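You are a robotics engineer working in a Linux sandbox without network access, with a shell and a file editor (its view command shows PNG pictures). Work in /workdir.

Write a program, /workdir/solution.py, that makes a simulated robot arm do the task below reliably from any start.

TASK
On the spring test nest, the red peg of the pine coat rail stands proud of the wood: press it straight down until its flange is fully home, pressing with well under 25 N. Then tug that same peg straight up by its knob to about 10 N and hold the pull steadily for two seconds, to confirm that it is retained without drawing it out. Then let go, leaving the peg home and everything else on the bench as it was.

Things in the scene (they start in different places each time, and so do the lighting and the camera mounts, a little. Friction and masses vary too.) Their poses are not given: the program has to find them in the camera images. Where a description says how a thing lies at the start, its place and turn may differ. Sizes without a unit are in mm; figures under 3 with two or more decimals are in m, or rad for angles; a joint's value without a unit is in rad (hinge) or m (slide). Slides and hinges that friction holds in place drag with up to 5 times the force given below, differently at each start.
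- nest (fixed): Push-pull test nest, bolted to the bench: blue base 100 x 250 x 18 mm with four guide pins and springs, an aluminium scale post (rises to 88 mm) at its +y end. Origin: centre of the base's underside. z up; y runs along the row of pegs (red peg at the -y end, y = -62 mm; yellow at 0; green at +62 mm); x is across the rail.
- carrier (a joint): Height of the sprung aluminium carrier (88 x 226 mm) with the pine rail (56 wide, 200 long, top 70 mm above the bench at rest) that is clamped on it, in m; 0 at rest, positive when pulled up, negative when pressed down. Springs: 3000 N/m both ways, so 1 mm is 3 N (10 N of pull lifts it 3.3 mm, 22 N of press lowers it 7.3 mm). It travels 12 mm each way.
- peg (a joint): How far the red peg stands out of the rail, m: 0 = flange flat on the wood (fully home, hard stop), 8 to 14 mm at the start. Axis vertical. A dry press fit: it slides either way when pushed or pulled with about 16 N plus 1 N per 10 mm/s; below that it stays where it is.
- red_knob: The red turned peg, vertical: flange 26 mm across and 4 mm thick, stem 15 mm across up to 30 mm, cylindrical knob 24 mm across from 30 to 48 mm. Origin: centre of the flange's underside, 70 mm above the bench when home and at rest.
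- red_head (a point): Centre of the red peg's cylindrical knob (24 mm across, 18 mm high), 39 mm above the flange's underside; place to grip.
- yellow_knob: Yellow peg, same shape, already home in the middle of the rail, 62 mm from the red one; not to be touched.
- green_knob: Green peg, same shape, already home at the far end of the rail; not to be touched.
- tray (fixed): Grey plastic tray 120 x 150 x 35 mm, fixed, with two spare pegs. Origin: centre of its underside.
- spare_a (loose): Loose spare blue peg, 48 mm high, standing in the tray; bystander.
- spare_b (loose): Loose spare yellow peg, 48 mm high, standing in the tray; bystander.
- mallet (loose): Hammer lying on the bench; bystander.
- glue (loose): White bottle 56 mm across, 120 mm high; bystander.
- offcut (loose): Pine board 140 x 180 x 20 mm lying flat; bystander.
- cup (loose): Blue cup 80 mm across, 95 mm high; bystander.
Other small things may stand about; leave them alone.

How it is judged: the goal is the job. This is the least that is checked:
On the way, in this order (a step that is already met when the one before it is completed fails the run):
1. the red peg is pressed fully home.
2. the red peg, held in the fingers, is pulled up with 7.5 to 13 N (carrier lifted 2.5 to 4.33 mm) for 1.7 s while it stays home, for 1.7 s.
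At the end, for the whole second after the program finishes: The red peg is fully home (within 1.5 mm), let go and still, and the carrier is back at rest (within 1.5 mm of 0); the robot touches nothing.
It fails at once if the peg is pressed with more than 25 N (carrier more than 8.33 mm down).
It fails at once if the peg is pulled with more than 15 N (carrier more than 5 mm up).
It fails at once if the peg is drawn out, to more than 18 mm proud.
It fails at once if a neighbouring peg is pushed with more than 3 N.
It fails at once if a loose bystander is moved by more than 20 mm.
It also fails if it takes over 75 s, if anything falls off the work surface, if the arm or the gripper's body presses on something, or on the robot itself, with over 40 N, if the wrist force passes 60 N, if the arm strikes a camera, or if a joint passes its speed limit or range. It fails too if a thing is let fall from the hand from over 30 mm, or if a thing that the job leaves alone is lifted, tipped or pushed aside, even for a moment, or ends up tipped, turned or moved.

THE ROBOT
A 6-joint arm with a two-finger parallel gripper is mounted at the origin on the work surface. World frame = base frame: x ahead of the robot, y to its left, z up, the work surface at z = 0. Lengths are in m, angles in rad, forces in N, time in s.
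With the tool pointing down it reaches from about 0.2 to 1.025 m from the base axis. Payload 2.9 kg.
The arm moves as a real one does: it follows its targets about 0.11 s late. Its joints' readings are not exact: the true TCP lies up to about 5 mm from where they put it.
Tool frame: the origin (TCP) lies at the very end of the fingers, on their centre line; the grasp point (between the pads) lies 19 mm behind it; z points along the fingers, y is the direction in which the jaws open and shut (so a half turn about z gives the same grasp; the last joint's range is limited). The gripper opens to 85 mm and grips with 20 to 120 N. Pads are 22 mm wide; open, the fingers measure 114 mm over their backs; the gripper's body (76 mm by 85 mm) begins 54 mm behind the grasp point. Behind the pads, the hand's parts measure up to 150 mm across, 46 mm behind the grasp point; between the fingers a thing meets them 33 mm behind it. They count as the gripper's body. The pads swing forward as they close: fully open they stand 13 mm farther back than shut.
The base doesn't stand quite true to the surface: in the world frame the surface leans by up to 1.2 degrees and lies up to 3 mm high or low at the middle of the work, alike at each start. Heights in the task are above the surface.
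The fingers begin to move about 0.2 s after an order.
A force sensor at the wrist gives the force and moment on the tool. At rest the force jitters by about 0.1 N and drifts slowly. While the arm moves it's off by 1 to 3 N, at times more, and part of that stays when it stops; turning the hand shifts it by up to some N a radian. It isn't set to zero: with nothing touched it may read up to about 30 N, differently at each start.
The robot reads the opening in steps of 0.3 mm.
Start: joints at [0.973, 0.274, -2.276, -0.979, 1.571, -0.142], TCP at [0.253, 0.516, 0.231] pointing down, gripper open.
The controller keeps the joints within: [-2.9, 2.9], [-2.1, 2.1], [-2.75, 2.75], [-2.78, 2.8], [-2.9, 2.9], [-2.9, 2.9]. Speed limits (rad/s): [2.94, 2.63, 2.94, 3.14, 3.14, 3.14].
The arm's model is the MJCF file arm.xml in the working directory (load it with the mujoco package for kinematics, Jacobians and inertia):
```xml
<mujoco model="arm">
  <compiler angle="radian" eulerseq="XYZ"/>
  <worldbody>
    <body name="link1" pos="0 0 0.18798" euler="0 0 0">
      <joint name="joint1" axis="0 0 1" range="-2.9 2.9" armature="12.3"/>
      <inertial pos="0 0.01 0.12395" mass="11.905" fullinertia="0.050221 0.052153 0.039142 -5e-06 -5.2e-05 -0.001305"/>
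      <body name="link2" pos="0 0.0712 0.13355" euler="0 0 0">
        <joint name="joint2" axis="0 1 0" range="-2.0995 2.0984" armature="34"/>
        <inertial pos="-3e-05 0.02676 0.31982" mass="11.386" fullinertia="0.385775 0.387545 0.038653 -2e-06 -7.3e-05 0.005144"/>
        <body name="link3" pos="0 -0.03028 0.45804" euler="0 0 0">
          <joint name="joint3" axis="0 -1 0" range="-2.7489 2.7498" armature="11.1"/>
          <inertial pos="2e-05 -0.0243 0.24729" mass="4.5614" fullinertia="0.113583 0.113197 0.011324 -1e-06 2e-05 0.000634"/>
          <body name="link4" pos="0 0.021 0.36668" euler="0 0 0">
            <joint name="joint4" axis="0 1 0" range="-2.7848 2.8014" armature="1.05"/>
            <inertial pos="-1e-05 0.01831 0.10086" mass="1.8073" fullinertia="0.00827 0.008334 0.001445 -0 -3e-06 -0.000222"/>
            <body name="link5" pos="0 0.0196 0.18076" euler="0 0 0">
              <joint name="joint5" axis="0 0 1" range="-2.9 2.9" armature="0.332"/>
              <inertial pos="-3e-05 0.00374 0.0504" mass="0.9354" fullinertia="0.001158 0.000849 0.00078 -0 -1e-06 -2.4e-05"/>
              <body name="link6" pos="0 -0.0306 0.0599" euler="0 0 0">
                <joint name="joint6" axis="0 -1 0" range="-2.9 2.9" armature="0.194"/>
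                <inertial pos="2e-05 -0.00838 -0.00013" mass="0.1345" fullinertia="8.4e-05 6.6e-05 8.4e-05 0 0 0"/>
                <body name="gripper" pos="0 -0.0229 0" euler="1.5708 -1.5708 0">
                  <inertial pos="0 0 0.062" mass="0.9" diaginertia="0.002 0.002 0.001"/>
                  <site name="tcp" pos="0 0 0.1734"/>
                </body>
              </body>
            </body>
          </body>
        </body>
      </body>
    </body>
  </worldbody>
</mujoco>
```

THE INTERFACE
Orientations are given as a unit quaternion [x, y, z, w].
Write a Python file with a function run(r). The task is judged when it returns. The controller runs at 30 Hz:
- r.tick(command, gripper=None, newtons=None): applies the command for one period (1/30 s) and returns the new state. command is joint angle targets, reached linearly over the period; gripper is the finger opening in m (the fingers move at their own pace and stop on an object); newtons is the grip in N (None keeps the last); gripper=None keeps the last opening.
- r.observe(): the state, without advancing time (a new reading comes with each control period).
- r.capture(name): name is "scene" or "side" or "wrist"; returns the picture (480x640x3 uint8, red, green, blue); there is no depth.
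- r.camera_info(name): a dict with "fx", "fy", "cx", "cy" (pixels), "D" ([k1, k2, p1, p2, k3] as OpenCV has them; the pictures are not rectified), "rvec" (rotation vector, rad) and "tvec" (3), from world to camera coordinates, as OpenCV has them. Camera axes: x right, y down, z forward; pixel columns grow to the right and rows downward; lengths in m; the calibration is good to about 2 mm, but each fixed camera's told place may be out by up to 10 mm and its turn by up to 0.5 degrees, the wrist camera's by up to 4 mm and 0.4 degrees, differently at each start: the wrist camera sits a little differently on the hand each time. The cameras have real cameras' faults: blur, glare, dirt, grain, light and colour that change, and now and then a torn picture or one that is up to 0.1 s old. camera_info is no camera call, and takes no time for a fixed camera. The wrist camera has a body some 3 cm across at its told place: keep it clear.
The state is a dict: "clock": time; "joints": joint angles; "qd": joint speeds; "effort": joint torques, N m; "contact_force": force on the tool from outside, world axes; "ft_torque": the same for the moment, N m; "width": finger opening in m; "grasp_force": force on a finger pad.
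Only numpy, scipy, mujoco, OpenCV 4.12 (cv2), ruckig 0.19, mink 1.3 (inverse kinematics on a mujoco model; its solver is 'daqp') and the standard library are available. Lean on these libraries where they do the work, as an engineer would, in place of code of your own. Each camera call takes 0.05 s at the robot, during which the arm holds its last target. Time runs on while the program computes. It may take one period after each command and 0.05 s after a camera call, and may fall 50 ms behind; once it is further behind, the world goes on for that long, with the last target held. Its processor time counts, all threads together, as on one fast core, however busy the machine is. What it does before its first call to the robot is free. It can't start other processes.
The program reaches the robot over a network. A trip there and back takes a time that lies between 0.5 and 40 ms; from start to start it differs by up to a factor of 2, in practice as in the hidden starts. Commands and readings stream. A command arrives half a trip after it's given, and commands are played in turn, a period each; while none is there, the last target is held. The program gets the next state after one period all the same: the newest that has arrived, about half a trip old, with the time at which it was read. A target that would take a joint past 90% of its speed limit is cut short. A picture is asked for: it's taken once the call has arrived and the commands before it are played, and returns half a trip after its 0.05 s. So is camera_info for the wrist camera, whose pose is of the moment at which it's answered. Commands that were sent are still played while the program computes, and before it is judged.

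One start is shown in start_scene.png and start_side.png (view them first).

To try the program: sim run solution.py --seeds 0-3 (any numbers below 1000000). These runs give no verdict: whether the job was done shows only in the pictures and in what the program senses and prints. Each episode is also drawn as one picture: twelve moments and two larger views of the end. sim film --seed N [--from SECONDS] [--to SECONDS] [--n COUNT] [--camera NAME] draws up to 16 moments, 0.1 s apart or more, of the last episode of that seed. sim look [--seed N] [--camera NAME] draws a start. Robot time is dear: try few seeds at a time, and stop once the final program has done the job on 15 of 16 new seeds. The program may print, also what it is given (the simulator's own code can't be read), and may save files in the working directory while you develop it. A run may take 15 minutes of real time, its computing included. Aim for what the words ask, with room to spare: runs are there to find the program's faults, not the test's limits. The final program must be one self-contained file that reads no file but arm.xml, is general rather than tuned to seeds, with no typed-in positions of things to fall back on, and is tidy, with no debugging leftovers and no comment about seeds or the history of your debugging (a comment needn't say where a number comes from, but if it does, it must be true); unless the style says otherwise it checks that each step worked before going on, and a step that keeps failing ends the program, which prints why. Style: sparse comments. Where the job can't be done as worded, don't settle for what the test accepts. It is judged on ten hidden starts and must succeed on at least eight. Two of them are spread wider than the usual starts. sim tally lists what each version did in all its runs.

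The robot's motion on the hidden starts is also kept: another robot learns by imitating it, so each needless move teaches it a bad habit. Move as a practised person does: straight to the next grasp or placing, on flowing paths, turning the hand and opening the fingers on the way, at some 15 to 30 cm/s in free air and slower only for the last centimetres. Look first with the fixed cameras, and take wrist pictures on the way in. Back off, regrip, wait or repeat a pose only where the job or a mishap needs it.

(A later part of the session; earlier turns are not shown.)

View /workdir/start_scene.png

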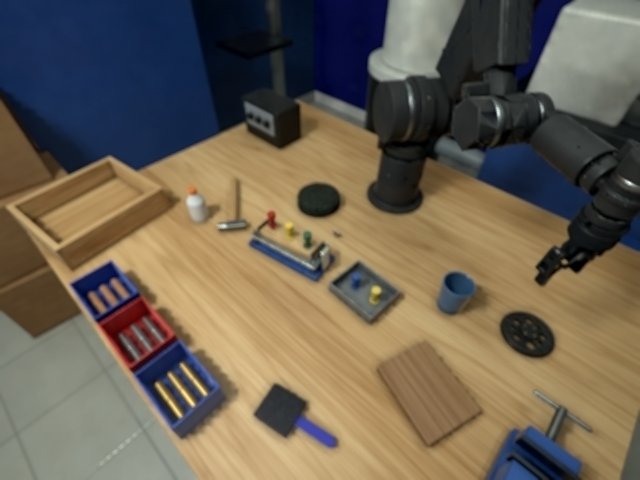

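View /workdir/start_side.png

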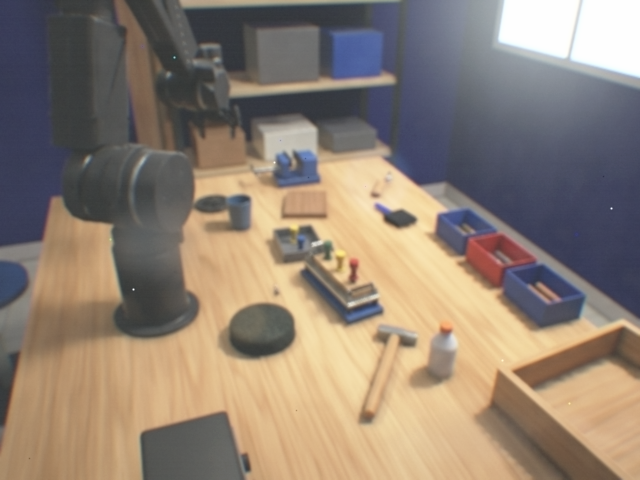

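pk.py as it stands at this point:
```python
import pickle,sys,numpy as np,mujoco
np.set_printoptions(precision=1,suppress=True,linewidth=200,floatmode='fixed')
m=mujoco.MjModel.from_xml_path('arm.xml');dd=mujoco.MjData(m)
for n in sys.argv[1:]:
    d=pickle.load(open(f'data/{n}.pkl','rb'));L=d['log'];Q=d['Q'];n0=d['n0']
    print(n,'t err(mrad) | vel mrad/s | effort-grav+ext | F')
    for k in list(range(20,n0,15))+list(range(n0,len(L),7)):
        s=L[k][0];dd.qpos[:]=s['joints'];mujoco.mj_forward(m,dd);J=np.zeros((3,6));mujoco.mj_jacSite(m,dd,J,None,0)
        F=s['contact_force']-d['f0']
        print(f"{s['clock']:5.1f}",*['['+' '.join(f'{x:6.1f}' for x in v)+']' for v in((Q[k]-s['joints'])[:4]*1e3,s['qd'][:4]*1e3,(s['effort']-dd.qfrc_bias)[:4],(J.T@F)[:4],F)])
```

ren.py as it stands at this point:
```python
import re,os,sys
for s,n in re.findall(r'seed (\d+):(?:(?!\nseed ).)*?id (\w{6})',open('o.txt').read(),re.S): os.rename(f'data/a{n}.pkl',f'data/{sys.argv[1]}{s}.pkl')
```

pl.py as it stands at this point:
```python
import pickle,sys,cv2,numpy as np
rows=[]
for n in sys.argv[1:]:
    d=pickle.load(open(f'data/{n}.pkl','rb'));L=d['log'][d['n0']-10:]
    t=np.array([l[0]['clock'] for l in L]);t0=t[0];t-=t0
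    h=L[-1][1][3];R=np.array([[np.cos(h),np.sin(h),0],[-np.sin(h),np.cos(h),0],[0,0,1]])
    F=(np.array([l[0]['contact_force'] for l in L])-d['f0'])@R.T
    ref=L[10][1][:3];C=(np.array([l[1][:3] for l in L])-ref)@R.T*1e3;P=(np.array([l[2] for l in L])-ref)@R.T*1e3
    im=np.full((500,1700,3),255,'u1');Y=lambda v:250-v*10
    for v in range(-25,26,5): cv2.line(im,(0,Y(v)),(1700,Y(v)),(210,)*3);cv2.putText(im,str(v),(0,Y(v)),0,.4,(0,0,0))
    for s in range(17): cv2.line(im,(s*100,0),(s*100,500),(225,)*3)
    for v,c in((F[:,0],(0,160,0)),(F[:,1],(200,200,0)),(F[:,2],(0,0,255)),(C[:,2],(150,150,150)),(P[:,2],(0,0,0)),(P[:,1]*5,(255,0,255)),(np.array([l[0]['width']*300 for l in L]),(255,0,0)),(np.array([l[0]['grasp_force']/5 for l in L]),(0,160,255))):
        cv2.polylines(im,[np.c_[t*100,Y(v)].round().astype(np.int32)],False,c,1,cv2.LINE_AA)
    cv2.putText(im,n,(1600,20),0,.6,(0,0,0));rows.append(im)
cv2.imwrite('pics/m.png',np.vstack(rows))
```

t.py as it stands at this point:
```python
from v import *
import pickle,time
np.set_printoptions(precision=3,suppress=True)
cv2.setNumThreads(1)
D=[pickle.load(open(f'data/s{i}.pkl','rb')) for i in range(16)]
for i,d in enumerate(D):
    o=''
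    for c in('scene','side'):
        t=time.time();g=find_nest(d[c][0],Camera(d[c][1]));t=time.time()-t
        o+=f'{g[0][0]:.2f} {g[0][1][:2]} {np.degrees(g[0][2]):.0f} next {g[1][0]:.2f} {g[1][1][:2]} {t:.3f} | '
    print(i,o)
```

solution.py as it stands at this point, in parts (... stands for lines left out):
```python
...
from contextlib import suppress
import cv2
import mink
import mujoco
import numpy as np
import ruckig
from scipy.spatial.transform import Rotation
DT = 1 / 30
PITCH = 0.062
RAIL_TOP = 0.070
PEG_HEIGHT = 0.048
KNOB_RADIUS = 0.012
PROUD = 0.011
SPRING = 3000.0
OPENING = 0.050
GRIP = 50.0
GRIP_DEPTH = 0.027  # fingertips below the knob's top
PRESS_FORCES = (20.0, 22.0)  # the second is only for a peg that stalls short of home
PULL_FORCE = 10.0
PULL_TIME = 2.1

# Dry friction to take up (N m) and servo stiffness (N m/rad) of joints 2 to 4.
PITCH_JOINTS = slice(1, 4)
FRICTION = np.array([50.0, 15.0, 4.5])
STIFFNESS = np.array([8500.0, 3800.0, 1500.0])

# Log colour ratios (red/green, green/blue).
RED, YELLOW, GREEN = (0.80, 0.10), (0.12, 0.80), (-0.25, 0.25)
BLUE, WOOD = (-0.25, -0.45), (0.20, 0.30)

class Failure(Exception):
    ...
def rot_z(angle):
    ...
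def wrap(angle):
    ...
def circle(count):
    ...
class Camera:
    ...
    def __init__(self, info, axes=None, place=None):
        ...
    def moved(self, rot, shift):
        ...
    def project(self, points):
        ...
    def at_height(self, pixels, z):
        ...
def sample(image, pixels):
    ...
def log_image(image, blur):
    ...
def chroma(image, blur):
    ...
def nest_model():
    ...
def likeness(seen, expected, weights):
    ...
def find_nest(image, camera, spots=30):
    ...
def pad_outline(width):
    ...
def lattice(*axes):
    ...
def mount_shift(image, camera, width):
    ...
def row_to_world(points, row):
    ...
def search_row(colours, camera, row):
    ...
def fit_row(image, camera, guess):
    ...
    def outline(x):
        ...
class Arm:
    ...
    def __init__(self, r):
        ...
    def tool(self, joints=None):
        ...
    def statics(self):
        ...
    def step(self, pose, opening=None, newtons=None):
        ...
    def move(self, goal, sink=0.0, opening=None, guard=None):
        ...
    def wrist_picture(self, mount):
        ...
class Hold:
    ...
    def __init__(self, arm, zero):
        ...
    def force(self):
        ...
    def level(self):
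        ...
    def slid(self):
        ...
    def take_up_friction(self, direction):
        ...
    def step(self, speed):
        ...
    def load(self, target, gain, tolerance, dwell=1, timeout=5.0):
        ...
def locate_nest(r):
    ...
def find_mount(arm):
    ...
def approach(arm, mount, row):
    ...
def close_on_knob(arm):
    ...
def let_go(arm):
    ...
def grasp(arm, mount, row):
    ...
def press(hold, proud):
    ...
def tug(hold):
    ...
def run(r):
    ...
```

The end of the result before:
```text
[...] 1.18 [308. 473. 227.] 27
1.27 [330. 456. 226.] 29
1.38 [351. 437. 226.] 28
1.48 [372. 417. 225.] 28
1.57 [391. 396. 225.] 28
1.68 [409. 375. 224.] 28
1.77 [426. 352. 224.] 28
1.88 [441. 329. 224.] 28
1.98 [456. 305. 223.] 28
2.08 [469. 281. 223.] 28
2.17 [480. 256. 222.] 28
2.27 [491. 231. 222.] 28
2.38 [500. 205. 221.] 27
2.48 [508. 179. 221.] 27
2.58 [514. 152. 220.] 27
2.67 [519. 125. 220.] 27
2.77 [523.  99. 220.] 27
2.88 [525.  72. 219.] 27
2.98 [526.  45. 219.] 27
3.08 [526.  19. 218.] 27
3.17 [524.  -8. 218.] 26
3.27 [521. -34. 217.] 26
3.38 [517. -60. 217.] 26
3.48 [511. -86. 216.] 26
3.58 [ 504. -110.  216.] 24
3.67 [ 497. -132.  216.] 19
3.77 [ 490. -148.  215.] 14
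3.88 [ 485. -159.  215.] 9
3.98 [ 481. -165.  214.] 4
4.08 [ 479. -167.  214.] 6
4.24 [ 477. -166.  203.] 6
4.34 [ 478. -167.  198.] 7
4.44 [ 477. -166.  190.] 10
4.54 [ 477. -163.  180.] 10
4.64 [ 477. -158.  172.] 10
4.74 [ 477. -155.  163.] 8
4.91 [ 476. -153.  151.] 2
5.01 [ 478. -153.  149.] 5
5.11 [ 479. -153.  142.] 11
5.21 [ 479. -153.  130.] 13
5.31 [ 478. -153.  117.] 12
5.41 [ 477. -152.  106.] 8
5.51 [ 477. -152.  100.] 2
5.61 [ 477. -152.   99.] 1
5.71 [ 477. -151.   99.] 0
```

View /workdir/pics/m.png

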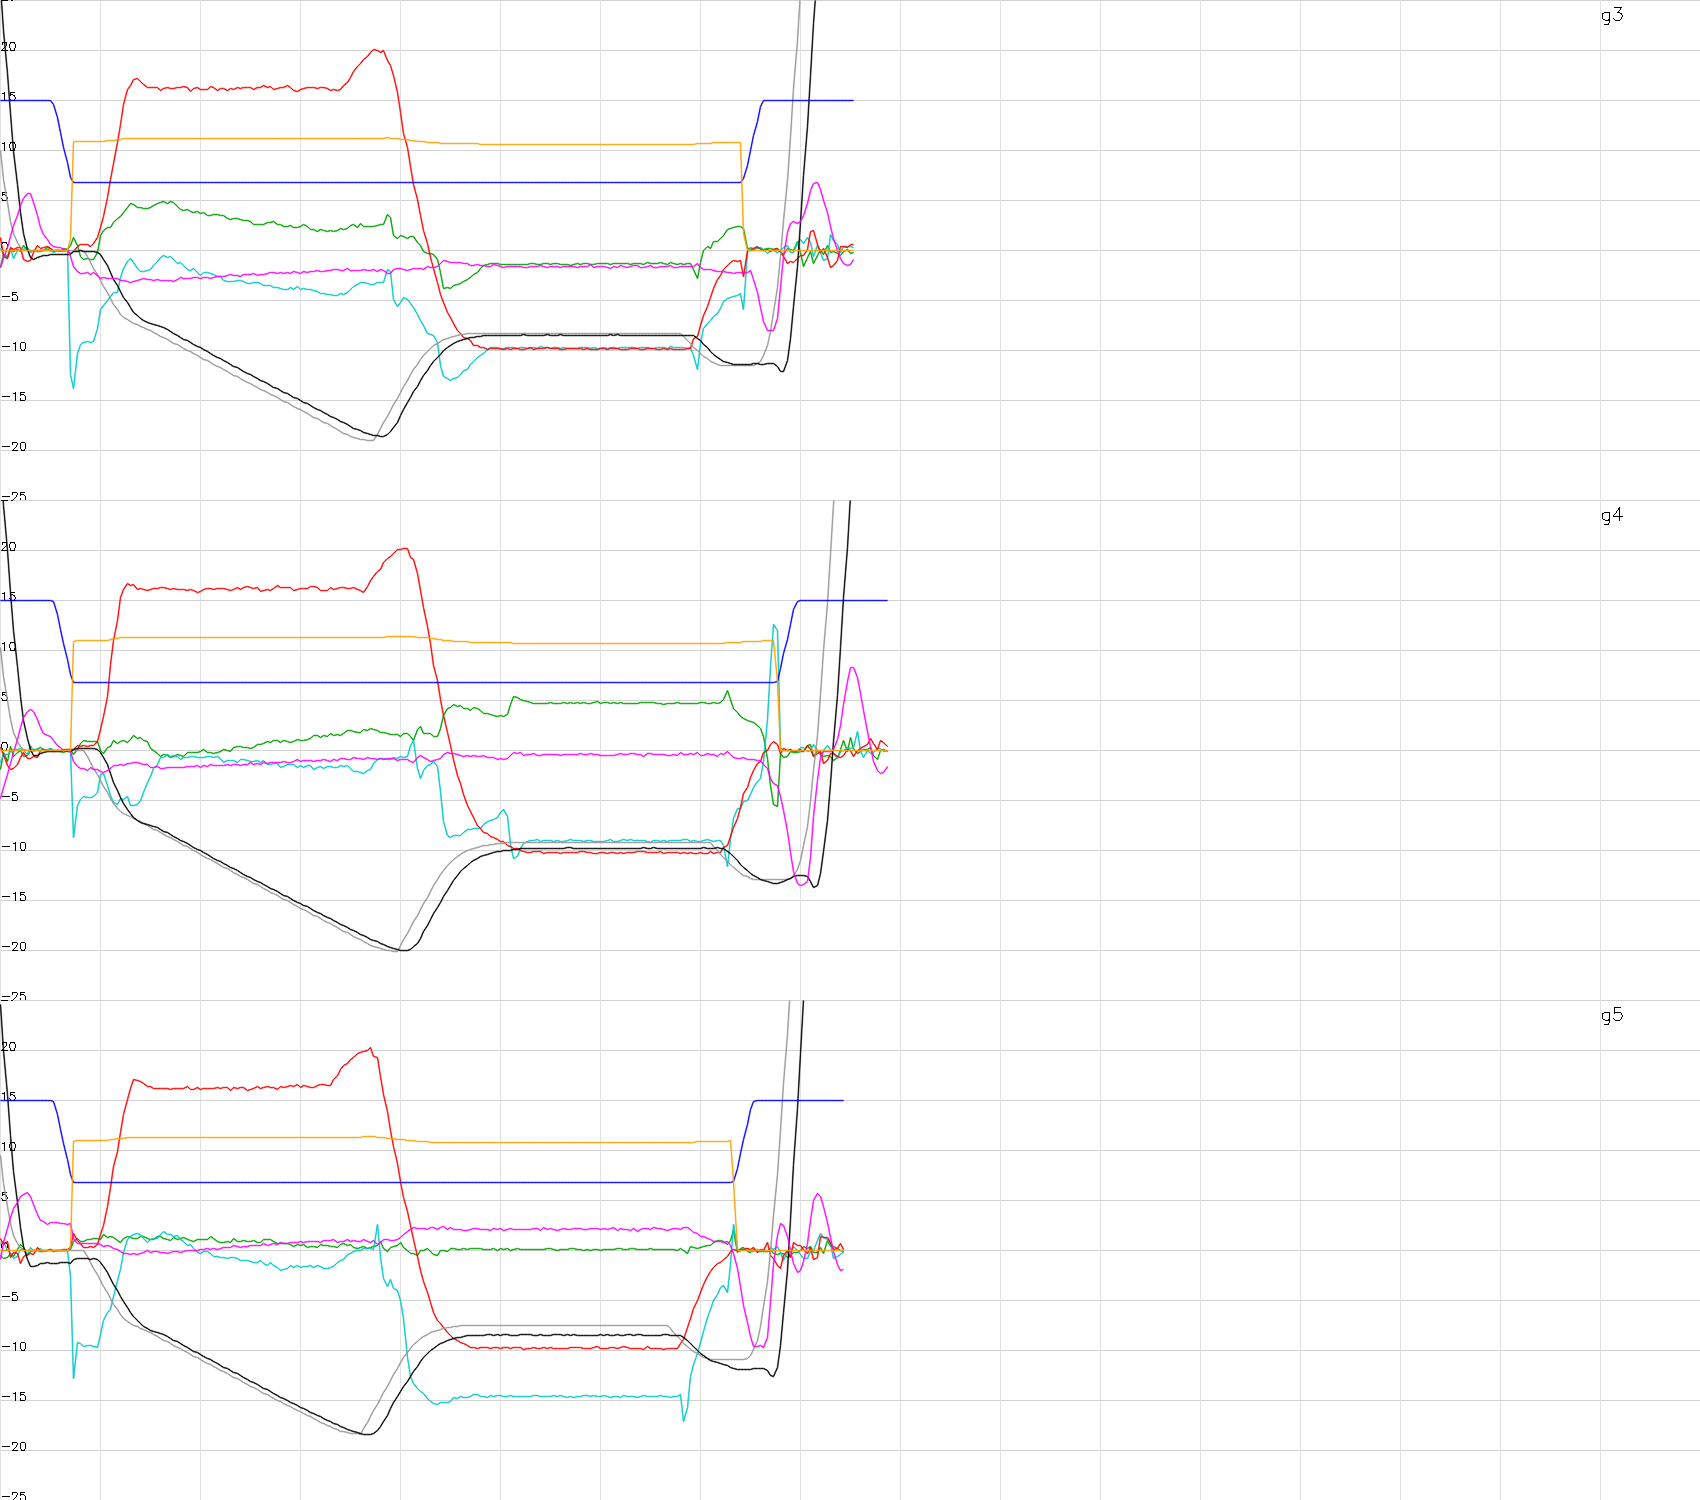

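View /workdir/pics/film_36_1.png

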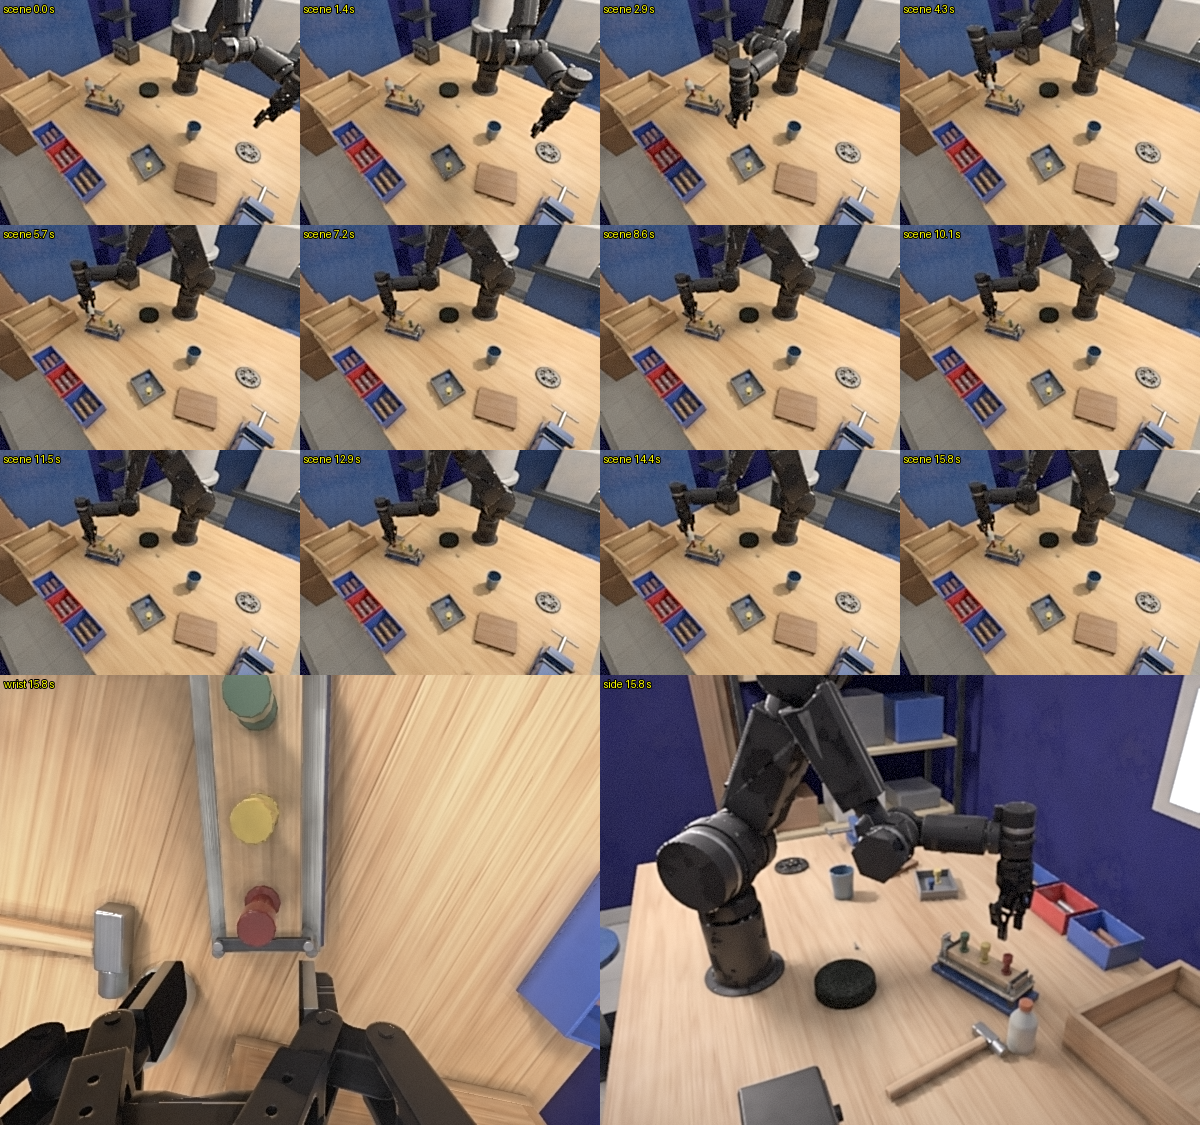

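```bash
cd /workdir; cat > pk.py <<'E'
import pickle,sys,numpy as np,mujoco
m=mujoco.MjModel.from_xml_path('arm.xml');dd=mujoco.MjData(m)
for n in sys.argv[1:]:
    d=pickle.load(open(f'data/{n}.pkl','rb'));L=d['log'];n0=d['n0'];q0=L[n0+14][0]['joints']
    print(n,'t q(mrad) | trim | friction carried | F')
    for k in list(range(n0+85,n0+150,2)):
        s=L[k][0];dd.qpos[:]=s['joints'];mujoco.mj_forward(m,dd);J=np.zeros((3,6));mujoco.mj_jacSite(m,dd,J,None,0)
        F=s['contact_force']-d['f0']
        print(f"{s['clock']:5.2f}",*['['+' '.join(f'{x:6.1f}' for x in v)+']' for v in((s['joints']-q0)[1:4]*1e3,L[k][3][1:4]*1e3,(s['effort']-dd.qfrc_bias+J.T@F)[1:4],F)])
    print(J[:,1:4].round(2))
E
python pk.py g5 g4
```

```text
g5 t q(mrad) | trim | friction carried | F
 9.08 [  40.5    0.0  -41.9] [   6.8    6.0   -0.6] [  50.4   20.8   -6.7] [   1.5   -0.3   16.5]
 9.15 [  41.2    0.0  -42.7] [   6.8    6.0   -0.7] [  50.3   21.1   -6.8] [   1.8   -0.3   16.6]
 9.22 [  42.1    0.0  -43.6] [   6.8    6.0   -0.7] [  50.1   21.3   -6.7] [   1.8   -0.3   16.5]
 9.28 [  43.0    0.1  -44.5] [   6.8    6.0   -0.8] [  50.0   21.4   -6.7] [   1.2   -0.2   17.5]
 9.35 [  43.7    0.0  -45.5] [   6.8    6.0   -0.8] [  49.5   21.7   -6.8] [   1.0    0.2   18.5]
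 9.42 [  44.5    0.1  -46.2] [   6.8    6.0   -0.9] [  48.7   21.7   -6.7] [   0.5    0.4   19.1]
 9.48 [  45.0    0.0  -46.8] [   6.8    6.0   -0.9] [  48.3   21.8   -6.7] [   0.1    0.2   19.7]
 9.55 [  45.4   -0.0  -47.2] [  -4.8   -3.7    6.6] [  48.4   21.9   -6.7] [   0.0    0.4   19.9]
 9.62 [  45.4    0.0  -47.3] [  -4.8   -3.7    6.6] [ -42.7   -2.4   -0.3] [  -0.1    0.3   20.3]
 9.68 [  44.7   -0.0  -47.0] [  -4.8   -3.7    6.6] [ -70.0  -16.7    7.2] [  -2.1    1.6   19.3]
 9.75 [  41.9    0.0  -43.3] [  -4.8   -3.7    6.6] [ -56.8  -16.9    5.6] [   2.7   -1.0   15.6]
 9.82 [  38.6    0.1  -39.7] [  -4.8   -3.7    6.5] [ -49.9  -18.9    6.0] [   2.7   -1.0   12.0]
 9.88 [  35.4   -0.0  -36.4] [  -4.8   -3.7    6.4] [ -49.8  -19.9    6.0] [   3.9   -1.2    8.7]
 9.95 [  32.6   -0.1  -33.2] [  -4.8   -3.7    6.2] [ -51.4  -18.2    5.9] [   6.3   -2.6    5.3]
10.02 [  29.8   -0.5  -30.8] [  -4.8   -3.7    5.9] [ -51.1  -14.6    5.9] [  11.3   -5.5    2.5]
10.08 [  27.3   -0.7  -28.4] [  -4.8   -3.7    5.3] [ -48.8  -15.5    5.8] [  12.3   -6.2   -0.6]
10.15 [  25.1   -0.7  -26.2] [  -4.8   -3.7    4.8] [ -47.9  -16.1    5.8] [  13.0   -6.0   -3.1]
10.22 [  23.3   -0.8  -24.7] [  -4.8   -3.7    4.2] [ -47.8  -15.8    5.8] [  13.7   -6.3   -5.2]
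10.28 [  22.1   -1.0  -23.8] [  -4.8   -3.7    3.6] [ -48.0  -15.9    5.9] [  13.8   -6.8   -7.0]
10.35 [  21.3   -1.1  -23.2] [  -4.8   -3.7    3.0] [ -48.7  -16.0    5.8] [  13.8   -6.3   -7.7]
10.42 [  20.7   -1.2  -22.9] [  -4.8   -3.7    2.4] [ -49.3  -15.9    5.8] [  13.8   -6.2   -8.5]
10.48 [  20.4   -1.3  -23.0] [  -4.8   -3.7    1.8] [ -49.9  -15.9    5.7] [  13.5   -6.1   -9.0]
10.55 [  20.2   -1.4  -22.9] [  -4.8   -3.7    1.2] [ -50.2  -15.9    5.3] [  13.4   -6.0   -9.3]
10.62 [  20.0   -1.5  -22.9] [  -4.8   -3.7    0.6] [ -50.3  -15.9    4.7] [  13.4   -5.9   -9.7]
10.68 [  19.9   -1.5  -22.9] [  -4.8   -3.7    0.6] [ -50.4  -16.0    4.0] [  13.2   -5.9   -9.8]
10.75 [  19.8   -1.5  -22.9] [  -4.8   -3.7    0.6] [ -50.4  -15.8    3.6] [  13.3   -6.0   -9.7]
10.82 [  19.8   -1.5  -22.9] [  -4.8   -3.7    0.6] [ -50.5  -15.9    3.5] [  13.2   -6.0   -9.8]
10.88 [  19.8   -1.5  -22.9] [  -4.8   -3.7    0.6] [ -50.6  -15.8    3.4] [  13.2   -6.1   -9.7]
10.95 [  19.8   -1.5  -23.0] [  -4.8   -3.7    0.6] [ -50.5  -15.8    3.4] [  13.3   -6.0   -9.7]
11.02 [  19.8   -1.6  -22.9] [  -4.8   -3.7    0.6] [ -50.4  -15.9    3.5] [  13.2   -6.0   -9.8]
11.08 [  19.8   -1.5  -22.9] [  -4.8   -3.7    0.6] [ -50.6  -15.8    3.4] [  13.3   -5.9   -9.7]
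11.15 [  19.8   -1.5  -22.9] [  -4.8   -3.7    0.6] [ -50.4  -15.9    3.5] [  13.3   -6.0   -9.9]
11.22 [  19.8   -1.5  -22.9] [  -4.8   -3.7    0.6] [ -50.5  -15.9    3.5] [  13.3   -6.0   -9.8]
[[-0.19  0.48 -0.19]
 [ 0.13 -0.33  0.13]
 [-0.64  0.33 -0.24]]
g4 t q(mrad) | trim | friction carried | F
 7.34 [  72.0    0.1  -72.2] [   5.4   -1.0   -1.8] [  50.3  -12.7   -6.6] [   2.2    0.5   16.3]
 7.41 [  73.6    0.0  -73.8] [   5.4   -1.0   -1.9] [  50.1  -12.5   -6.5] [   2.3    0.5   16.0]
 7.47 [  75.1    0.1  -75.3] [   5.4   -1.0   -2.0] [  50.5  -12.3   -6.6] [   2.2    0.6   16.3]
 7.54 [  76.6    0.1  -76.9] [   5.4   -1.0   -2.1] [  50.9  -12.1   -6.6] [   2.3    0.5   16.2]
 7.61 [  78.2    0.1  -78.5] [   5.4   -1.0   -2.1] [  50.5  -11.9   -6.6] [   2.2    0.7   16.3]
 7.67 [  79.7    0.1  -80.1] [   5.4   -1.0   -2.2] [  50.2  -11.5   -6.6] [   2.6    0.8   16.2]
 7.74 [  81.3    0.1  -81.7] [   5.4   -1.0   -2.3] [  50.3  -11.2   -6.5] [   2.7    0.5   16.1]
 7.81 [  82.8    0.1  -83.3] [   5.4   -1.0   -2.5] [  50.5  -10.9   -6.5] [   3.0    0.6   15.8]
 7.88 [  84.3    0.1  -84.9] [   5.4   -1.0   -2.6] [  50.6  -10.6   -6.7] [   2.8    0.9   17.0]
 7.94 [  85.8    0.1  -86.6] [   5.4   -1.0   -2.7] [  50.2  -10.7   -6.5] [   1.8    1.3   17.9]
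 8.01 [  87.3    0.1  -88.2] [   5.4   -1.0   -2.7] [  48.2  -10.5   -6.5] [   1.6    1.2   18.8]
 8.07 [  88.5    0.1  -89.5] [   5.4   -1.0   -2.8] [  47.3  -10.3   -6.4] [   1.5    0.9   19.4]
 8.14 [  89.4    0.1  -90.4] [   5.4   -1.0   -2.9] [  46.6  -10.1   -6.4] [   1.5    0.9   20.1]
 8.21 [  89.8    0.1  -90.9] [  -6.0   -2.3    4.4] [  30.6  -10.7   -5.6] [   1.4    1.1   20.2]
 8.28 [  89.6    0.1  -90.9] [  -6.0   -2.3    4.3] [ -80.2  -16.0    6.8] [   0.2    1.5   19.3]
 8.34 [  86.5    0.1  -87.2] [  -6.0   -2.3    4.3] [ -70.3  -16.2    6.2] [   2.6    0.9   17.7]
 8.41 [  81.0    0.1  -81.4] [  -6.0   -2.3    4.2] [ -54.5  -17.6    6.4] [   2.6    0.5   14.3]
 8.47 [  75.3    0.1  -75.6] [  -6.0   -2.3    4.1] [ -49.5  -19.1    6.2] [   2.1    0.8   10.7]
 8.54 [  69.9    0.0  -70.0] [  -6.0   -2.3    4.0] [ -50.1  -20.3    6.4] [   2.1    0.5    7.0]
 8.61 [  64.9   -0.3  -65.0] [  -6.0   -2.3    3.9] [ -51.2  -15.1    6.2] [   7.9   -0.6    3.5]
 8.68 [  60.1   -0.5  -60.4] [  -6.0   -2.3    3.5] [ -48.0  -15.3    6.2] [   9.7   -0.6    0.5]
 8.74 [  55.8   -0.5  -56.1] [  -6.0   -2.3    3.1] [ -45.1  -16.3    6.1] [   9.5   -0.4   -2.5]
 8.81 [  52.4   -0.5  -52.8] [  -6.0   -2.3    2.8] [ -44.7  -17.1    6.0] [   9.2   -0.4   -4.4]
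 8.88 [  49.9   -0.5  -50.2] [  -6.0   -2.3    2.4] [ -45.2  -17.7    6.1] [   8.9   -0.5   -6.1]
 8.94 [  48.1   -0.5  -48.5] [  -6.0   -2.3    2.0] [ -46.1  -18.1    6.1] [   8.9   -0.3   -7.5]
 9.01 [  46.9   -0.6  -47.3] [  -6.0   -2.3    1.7] [ -47.1  -18.6    6.1] [   8.3   -0.5   -8.2]
 9.07 [  46.1   -0.6  -46.6] [  -6.0   -2.3    1.4] [ -48.0  -18.9    6.1] [   7.9   -0.4   -8.6]
 9.14 [  45.5   -0.6  -46.1] [  -6.0   -2.3    1.0] [ -48.8  -19.2    6.0] [   7.5   -0.4   -8.9]
 9.21 [  45.1   -0.6  -45.9] [  -6.0   -2.3    0.7] [ -49.3  -19.7    6.1] [   6.8   -0.0   -9.1]
 9.28 [  44.8   -0.9  -45.8] [  -6.0   -2.3    0.5] [ -50.1  -15.1    5.4] [  10.4   -0.7   -9.6]
 9.34 [  44.6   -1.0  -45.8] [  -6.0   -2.3    0.5] [ -49.4  -14.9    5.0] [  11.8   -0.7   -9.8]
 9.41 [  44.4   -1.0  -45.7] [  -6.0   -2.3    0.5] [ -48.5  -15.7    5.3] [  10.5   -0.3  -10.1]
 9.47 [  44.4   -1.1  -45.8] [  -6.0   -2.3    0.5] [ -49.1  -16.0    5.4] [  10.2   -0.4  -10.2]
[[-0.23  0.59 -0.23]
 [ 0.   -0.    0.  ]
 [-0.47  0.18 -0.24]]
```

```bash
cd /workdir; python - <<'E'
s=open('build.py').read()
s=s.replace("[50.0, 15.0, 4.5]","[48.0, 0.0, 5.0]").replace("of joints 2 to 4.\n","of joints 2 to 4.\n# The elbow hardly turns on a vertical stroke at this height, so it is left unloaded.\n")
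open('build.py','w').write(s)
E
python build.py; cat solution.py dbg.py > probe.py
cat > scan.py <<'E'
import subprocess,pickle,os,numpy as np,cv2
from solution import *
info=pickle.load(open('data/s1.pkl','rb'))['scene'][1]
D=[pickle.load(open(f'data/s{i}.pkl','rb'))['scene'][1] for i in range(16)]
for k in('rvec','tvec'):info[k]=np.mean([d[k] for d in D],0)
out=[]
for s in range(16,90):
    p=subprocess.run(['sim','look','--seed',str(s),'--camera','scene'],capture_output=True,text=True).stdout.split()[-1]
    g=find_nest(cv2.imread(p)[...,::-1].copy(),Camera(info));os.remove(p)
    sc,t,h=g[0];out.append((s,sc,np.hypot(*t[:2]),np.degrees(h),h-np.arctan2(t[1],t[0])))
o=np.array(out);np.set_printoptions(precision=2,suppress=True)
print(o[o[:,2].argsort()][[0,1,2,3,4,-2,-1]]);print(o[o[:,4].argsort()][[0,1,-3,-2,-1]]);print(o[o[:,1].argsort()][:5])
E
time python scan.py
```

```text
[[ 47.     0.92   0.45  68.     1.07]
 [ 79.     0.87   0.45  76.     1.8 ]
 [ 67.     0.91   0.46  40.     0.54]
 [ 62.     0.91   0.46  80.     1.6 ]
 [ 64.     0.93   0.46  68.     1.54]
 [ 28.     0.95   0.73 108.     1.74]
 [ 68.     0.67   0.84 252.     4.41]]
[[ 67.     0.91   0.46  40.     0.54]
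 [ 35.     0.92   0.5   48.     0.78]
 [ 37.     0.89   0.54 108.     2.39]
 [ 78.     0.93   0.63 124.     2.46]
 [ 68.     0.67   0.84 252.     4.41]]
[[ 68.     0.67   0.84 252.     4.41]
 [ 65.     0.7    0.6   72.     1.66]
 [ 70.     0.75   0.64  96.     1.57]
 [ 52.     0.78   0.51  68.     1.66]
 [ 16.     0.82   0.49  88.     1.51]]

real	4m21.430s
user	0m12.398s
sys	0m1.215s
```

```bash
cd /workdir; sim run probe.py --seeds 47,79,67,28,68,65,78,8 | tee o.txt; python ren.py g; python pl.py g47 g79 g28 g78
```

View /workdir/pics/m.png

```text
seed 47: ran (14.05 s)
  peaks (forces smoothed over 0.04 s; joint_speed as a share of its limit): {'wrist_N': 20.56, 'joint_speed': 0.26}
  printed:
    mount [-1.  0. -3.] 0.73
    mount [-1.  0. -3.] 0.73
    fit [433.2  67.1 128.3  65.4  12.4] guess [438.  72. 129.  64.]
    fit [433.7  67.4 128.9  65.4  11.3] guess [433.  67. 128.  65.]
    pressed home: slid 13.3 mm, seated at 20.0 N
    retained: pulled with 9.2 to 10.0 N for 2.1 s
    id 826b83
seed 79: ran (15.52 s, 0.12 s of it while the program computed)
  peaks (forces smoothed over 0.04 s; joint_speed as a share of its limit): {'wrist_N': 20.38, 'joint_speed': 0.26}
  printed:
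    mount [ 2.75  0.   -1.  ] 0.78
    mount [ 2.75  0.   -1.  ] 0.78
    fit [ 377.8 -222.   125.9   70.9   12.7] guess [ 388. -219.  129.   74.]
    fit [ 378.6 -222.1  127.5   71.1   12.3] guess [ 378. -222.  126.   71.]
    pressed home: slid 13.0 mm, seated at 20.2 N
    retained: pulled with 9.1 to 10.0 N for 2.1 s
    id b7b467
seed 67: ran (14.16 s, 0.14 s of it while the program computed)
  peaks (forces smoothed over 0.04 s; joint_speed as a share of its limit): {'wrist_N': 20.42, 'joint_speed': 0.26}
  printed:
    mount [ 3.   -2.75 -1.5 ] 0.73
    mount [ 3.   -2.75 -1.5 ] 0.73
    fit [436.4  51.9 125.8  39.5  12. ] guess [438.  40. 129.  44.]
    fit [436.4  52.3 125.5  39.3  11.6] guess [436.  52. 126.  39.]
    pressed home: slid 12.1 mm, seated at 20.2 N
    retained: pulled with 9.1 to 10.0 N for 2.1 s
    id 2676b1
seed 28: ran (6.52 s, 0.13 s of it while the program computed)
  peaks (forces smoothed over 0.04 s; joint_speed as a share of its limit): {'wrist_N': 0.95, 'joint_speed': 0.2}
  printed:
    mount [-1.5  1.  -2. ] 0.53
    mount [-1.5  1.  -2. ] 0.53
    fit None guess [692. 109. 129. 106.]
    fit [700.2 122.3 123.6 108.9  10.3] guess [692. 109. 129. 106.]
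    fit None guess [700. 122. 124. 109.]
    fit None guess [700. 122. 124. 109.]
    fit None guess [700. 122. 124. 109.]
    fit None guess [700. 122. 124. 109.]
    stopped: the wrist camera cannot place the red peg
    id bddd7b
seed 68: ran (15.21 s, 0.12 s of it while the program computed)
  peaks (forces smoothed over 0.04 s; joint_speed as a share of its limit): {'wrist_N': 20.22, 'joint_speed': 0.21}
  printed:
    mount [-0.5  -0.25  1.  ] 0.7
    mount [-0.5  -0.25  1.  ] 0.7
    fit [ 526.8 -167.4  123.7  100.    12.1] guess [ 538. -159.  129.  102.]
    fit [ 527.6 -167.7  125.4  100.2   11.8] guess [ 527. -167.  124.  100.]
    pressed home: slid 12.9 mm, seated at 20.0 N
    retained: pulled with 9.1 to 10.0 N for 2.1 s
    id 7bd6f3
seed 65: ran (15.39 s, 0.18 s of it while the program computed)
  peaks (forces smoothed over 0.04 s; joint_speed as a share of its limit): {'wrist_N': 20.22, 'joint_speed': 0.17}
  printed:
    mount [0.75 1.25 1.75] 0.73
    mount [0.75 1.25 1.75] 0.72
    fit [ 582.8 -235.7  121.2   89.    11.3] guess [ 579. -239.  129.   90.]
    fit [ 582.8 -235.6  122.    89.1   10.7] guess [ 583. -236.  121.   89.]
    pressed home: slid 10.9 mm, seated at 20.0 N
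    retained: pulled with 9.1 to 9.9 N for 2.1 s
    id 0b3727
seed 78: ran (14.85 s, 0.17 s of it while the program computed)
  peaks (forces smoothed over 0.04 s; joint_speed as a share of its limit): {'wrist_N': 19.87, 'joint_speed': 0.23}
  printed:
    mount [ 2.75 -3.25  0.25] 0.86
    mount [ 2.75 -3.25  0.25] 0.86
    fit [ 584.2 -208.5  122.5  120.7   11.2] guess [ 588. -213.  129.  124.]
    fit [ 584.1 -208.2  120.9  120.7   10.6] guess [ 584. -208.  123.  121.]
    pressed home: slid 8.7 mm, seated at 20.1 N
    retained: pulled with 9.0 to 10.0 N for 2.1 s
    id 8f47f3
seed 8: ran (13.03 s, 0.12 s of it while the program computed)
  peaks (forces smoothed over 0.04 s; joint_speed as a share of its limit): {'wrist_N': 20.08, 'joint_speed': 0.23}
  printed:
    mount [1.   0.75 0.75] 0.79
    mount [1.   0.75 0.75] 0.79
    fit [476.4 157.8 126.5  89.4  11.8] guess [488. 155. 129.  92.]
    fit [475.9 158.4 124.7  89.1  10.3] guess [476. 158. 126.  89.]
    pressed home: slid 9.0 mm, seated at 19.8 N
    retained: pulled with 9.0 to 10.0 N for 2.1 s
    id 69ec41
seed 8 drawn, picture: /workdir/pics/film_47_8.png
seed 28 drawn, picture: /workdir/pics/film_47_28.png
seed 47 drawn, picture: /workdir/pics/film_47_47.png
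seed 65 drawn, picture: /workdir/pics/film_47_65.png
seed 67 drawn, picture: /workdir/pics/film_47_67.png
seed 68 drawn, picture: /workdir/pics/film_47_68.png
seed 78 drawn, picture: /workdir/pics/film_47_78.png
seed 79 drawn, picture: /workdir/pics/film_47_79.png
8 run
Traceback (most recent call last):
  File "/workdir/pl.py", line 4, in <module>
    d=pickle.load(open(f'data/{n}.pkl','rb'));L=d['log'][d['n0']-10:]
                                                         ~^^^^^^
KeyError: 'n0'
```

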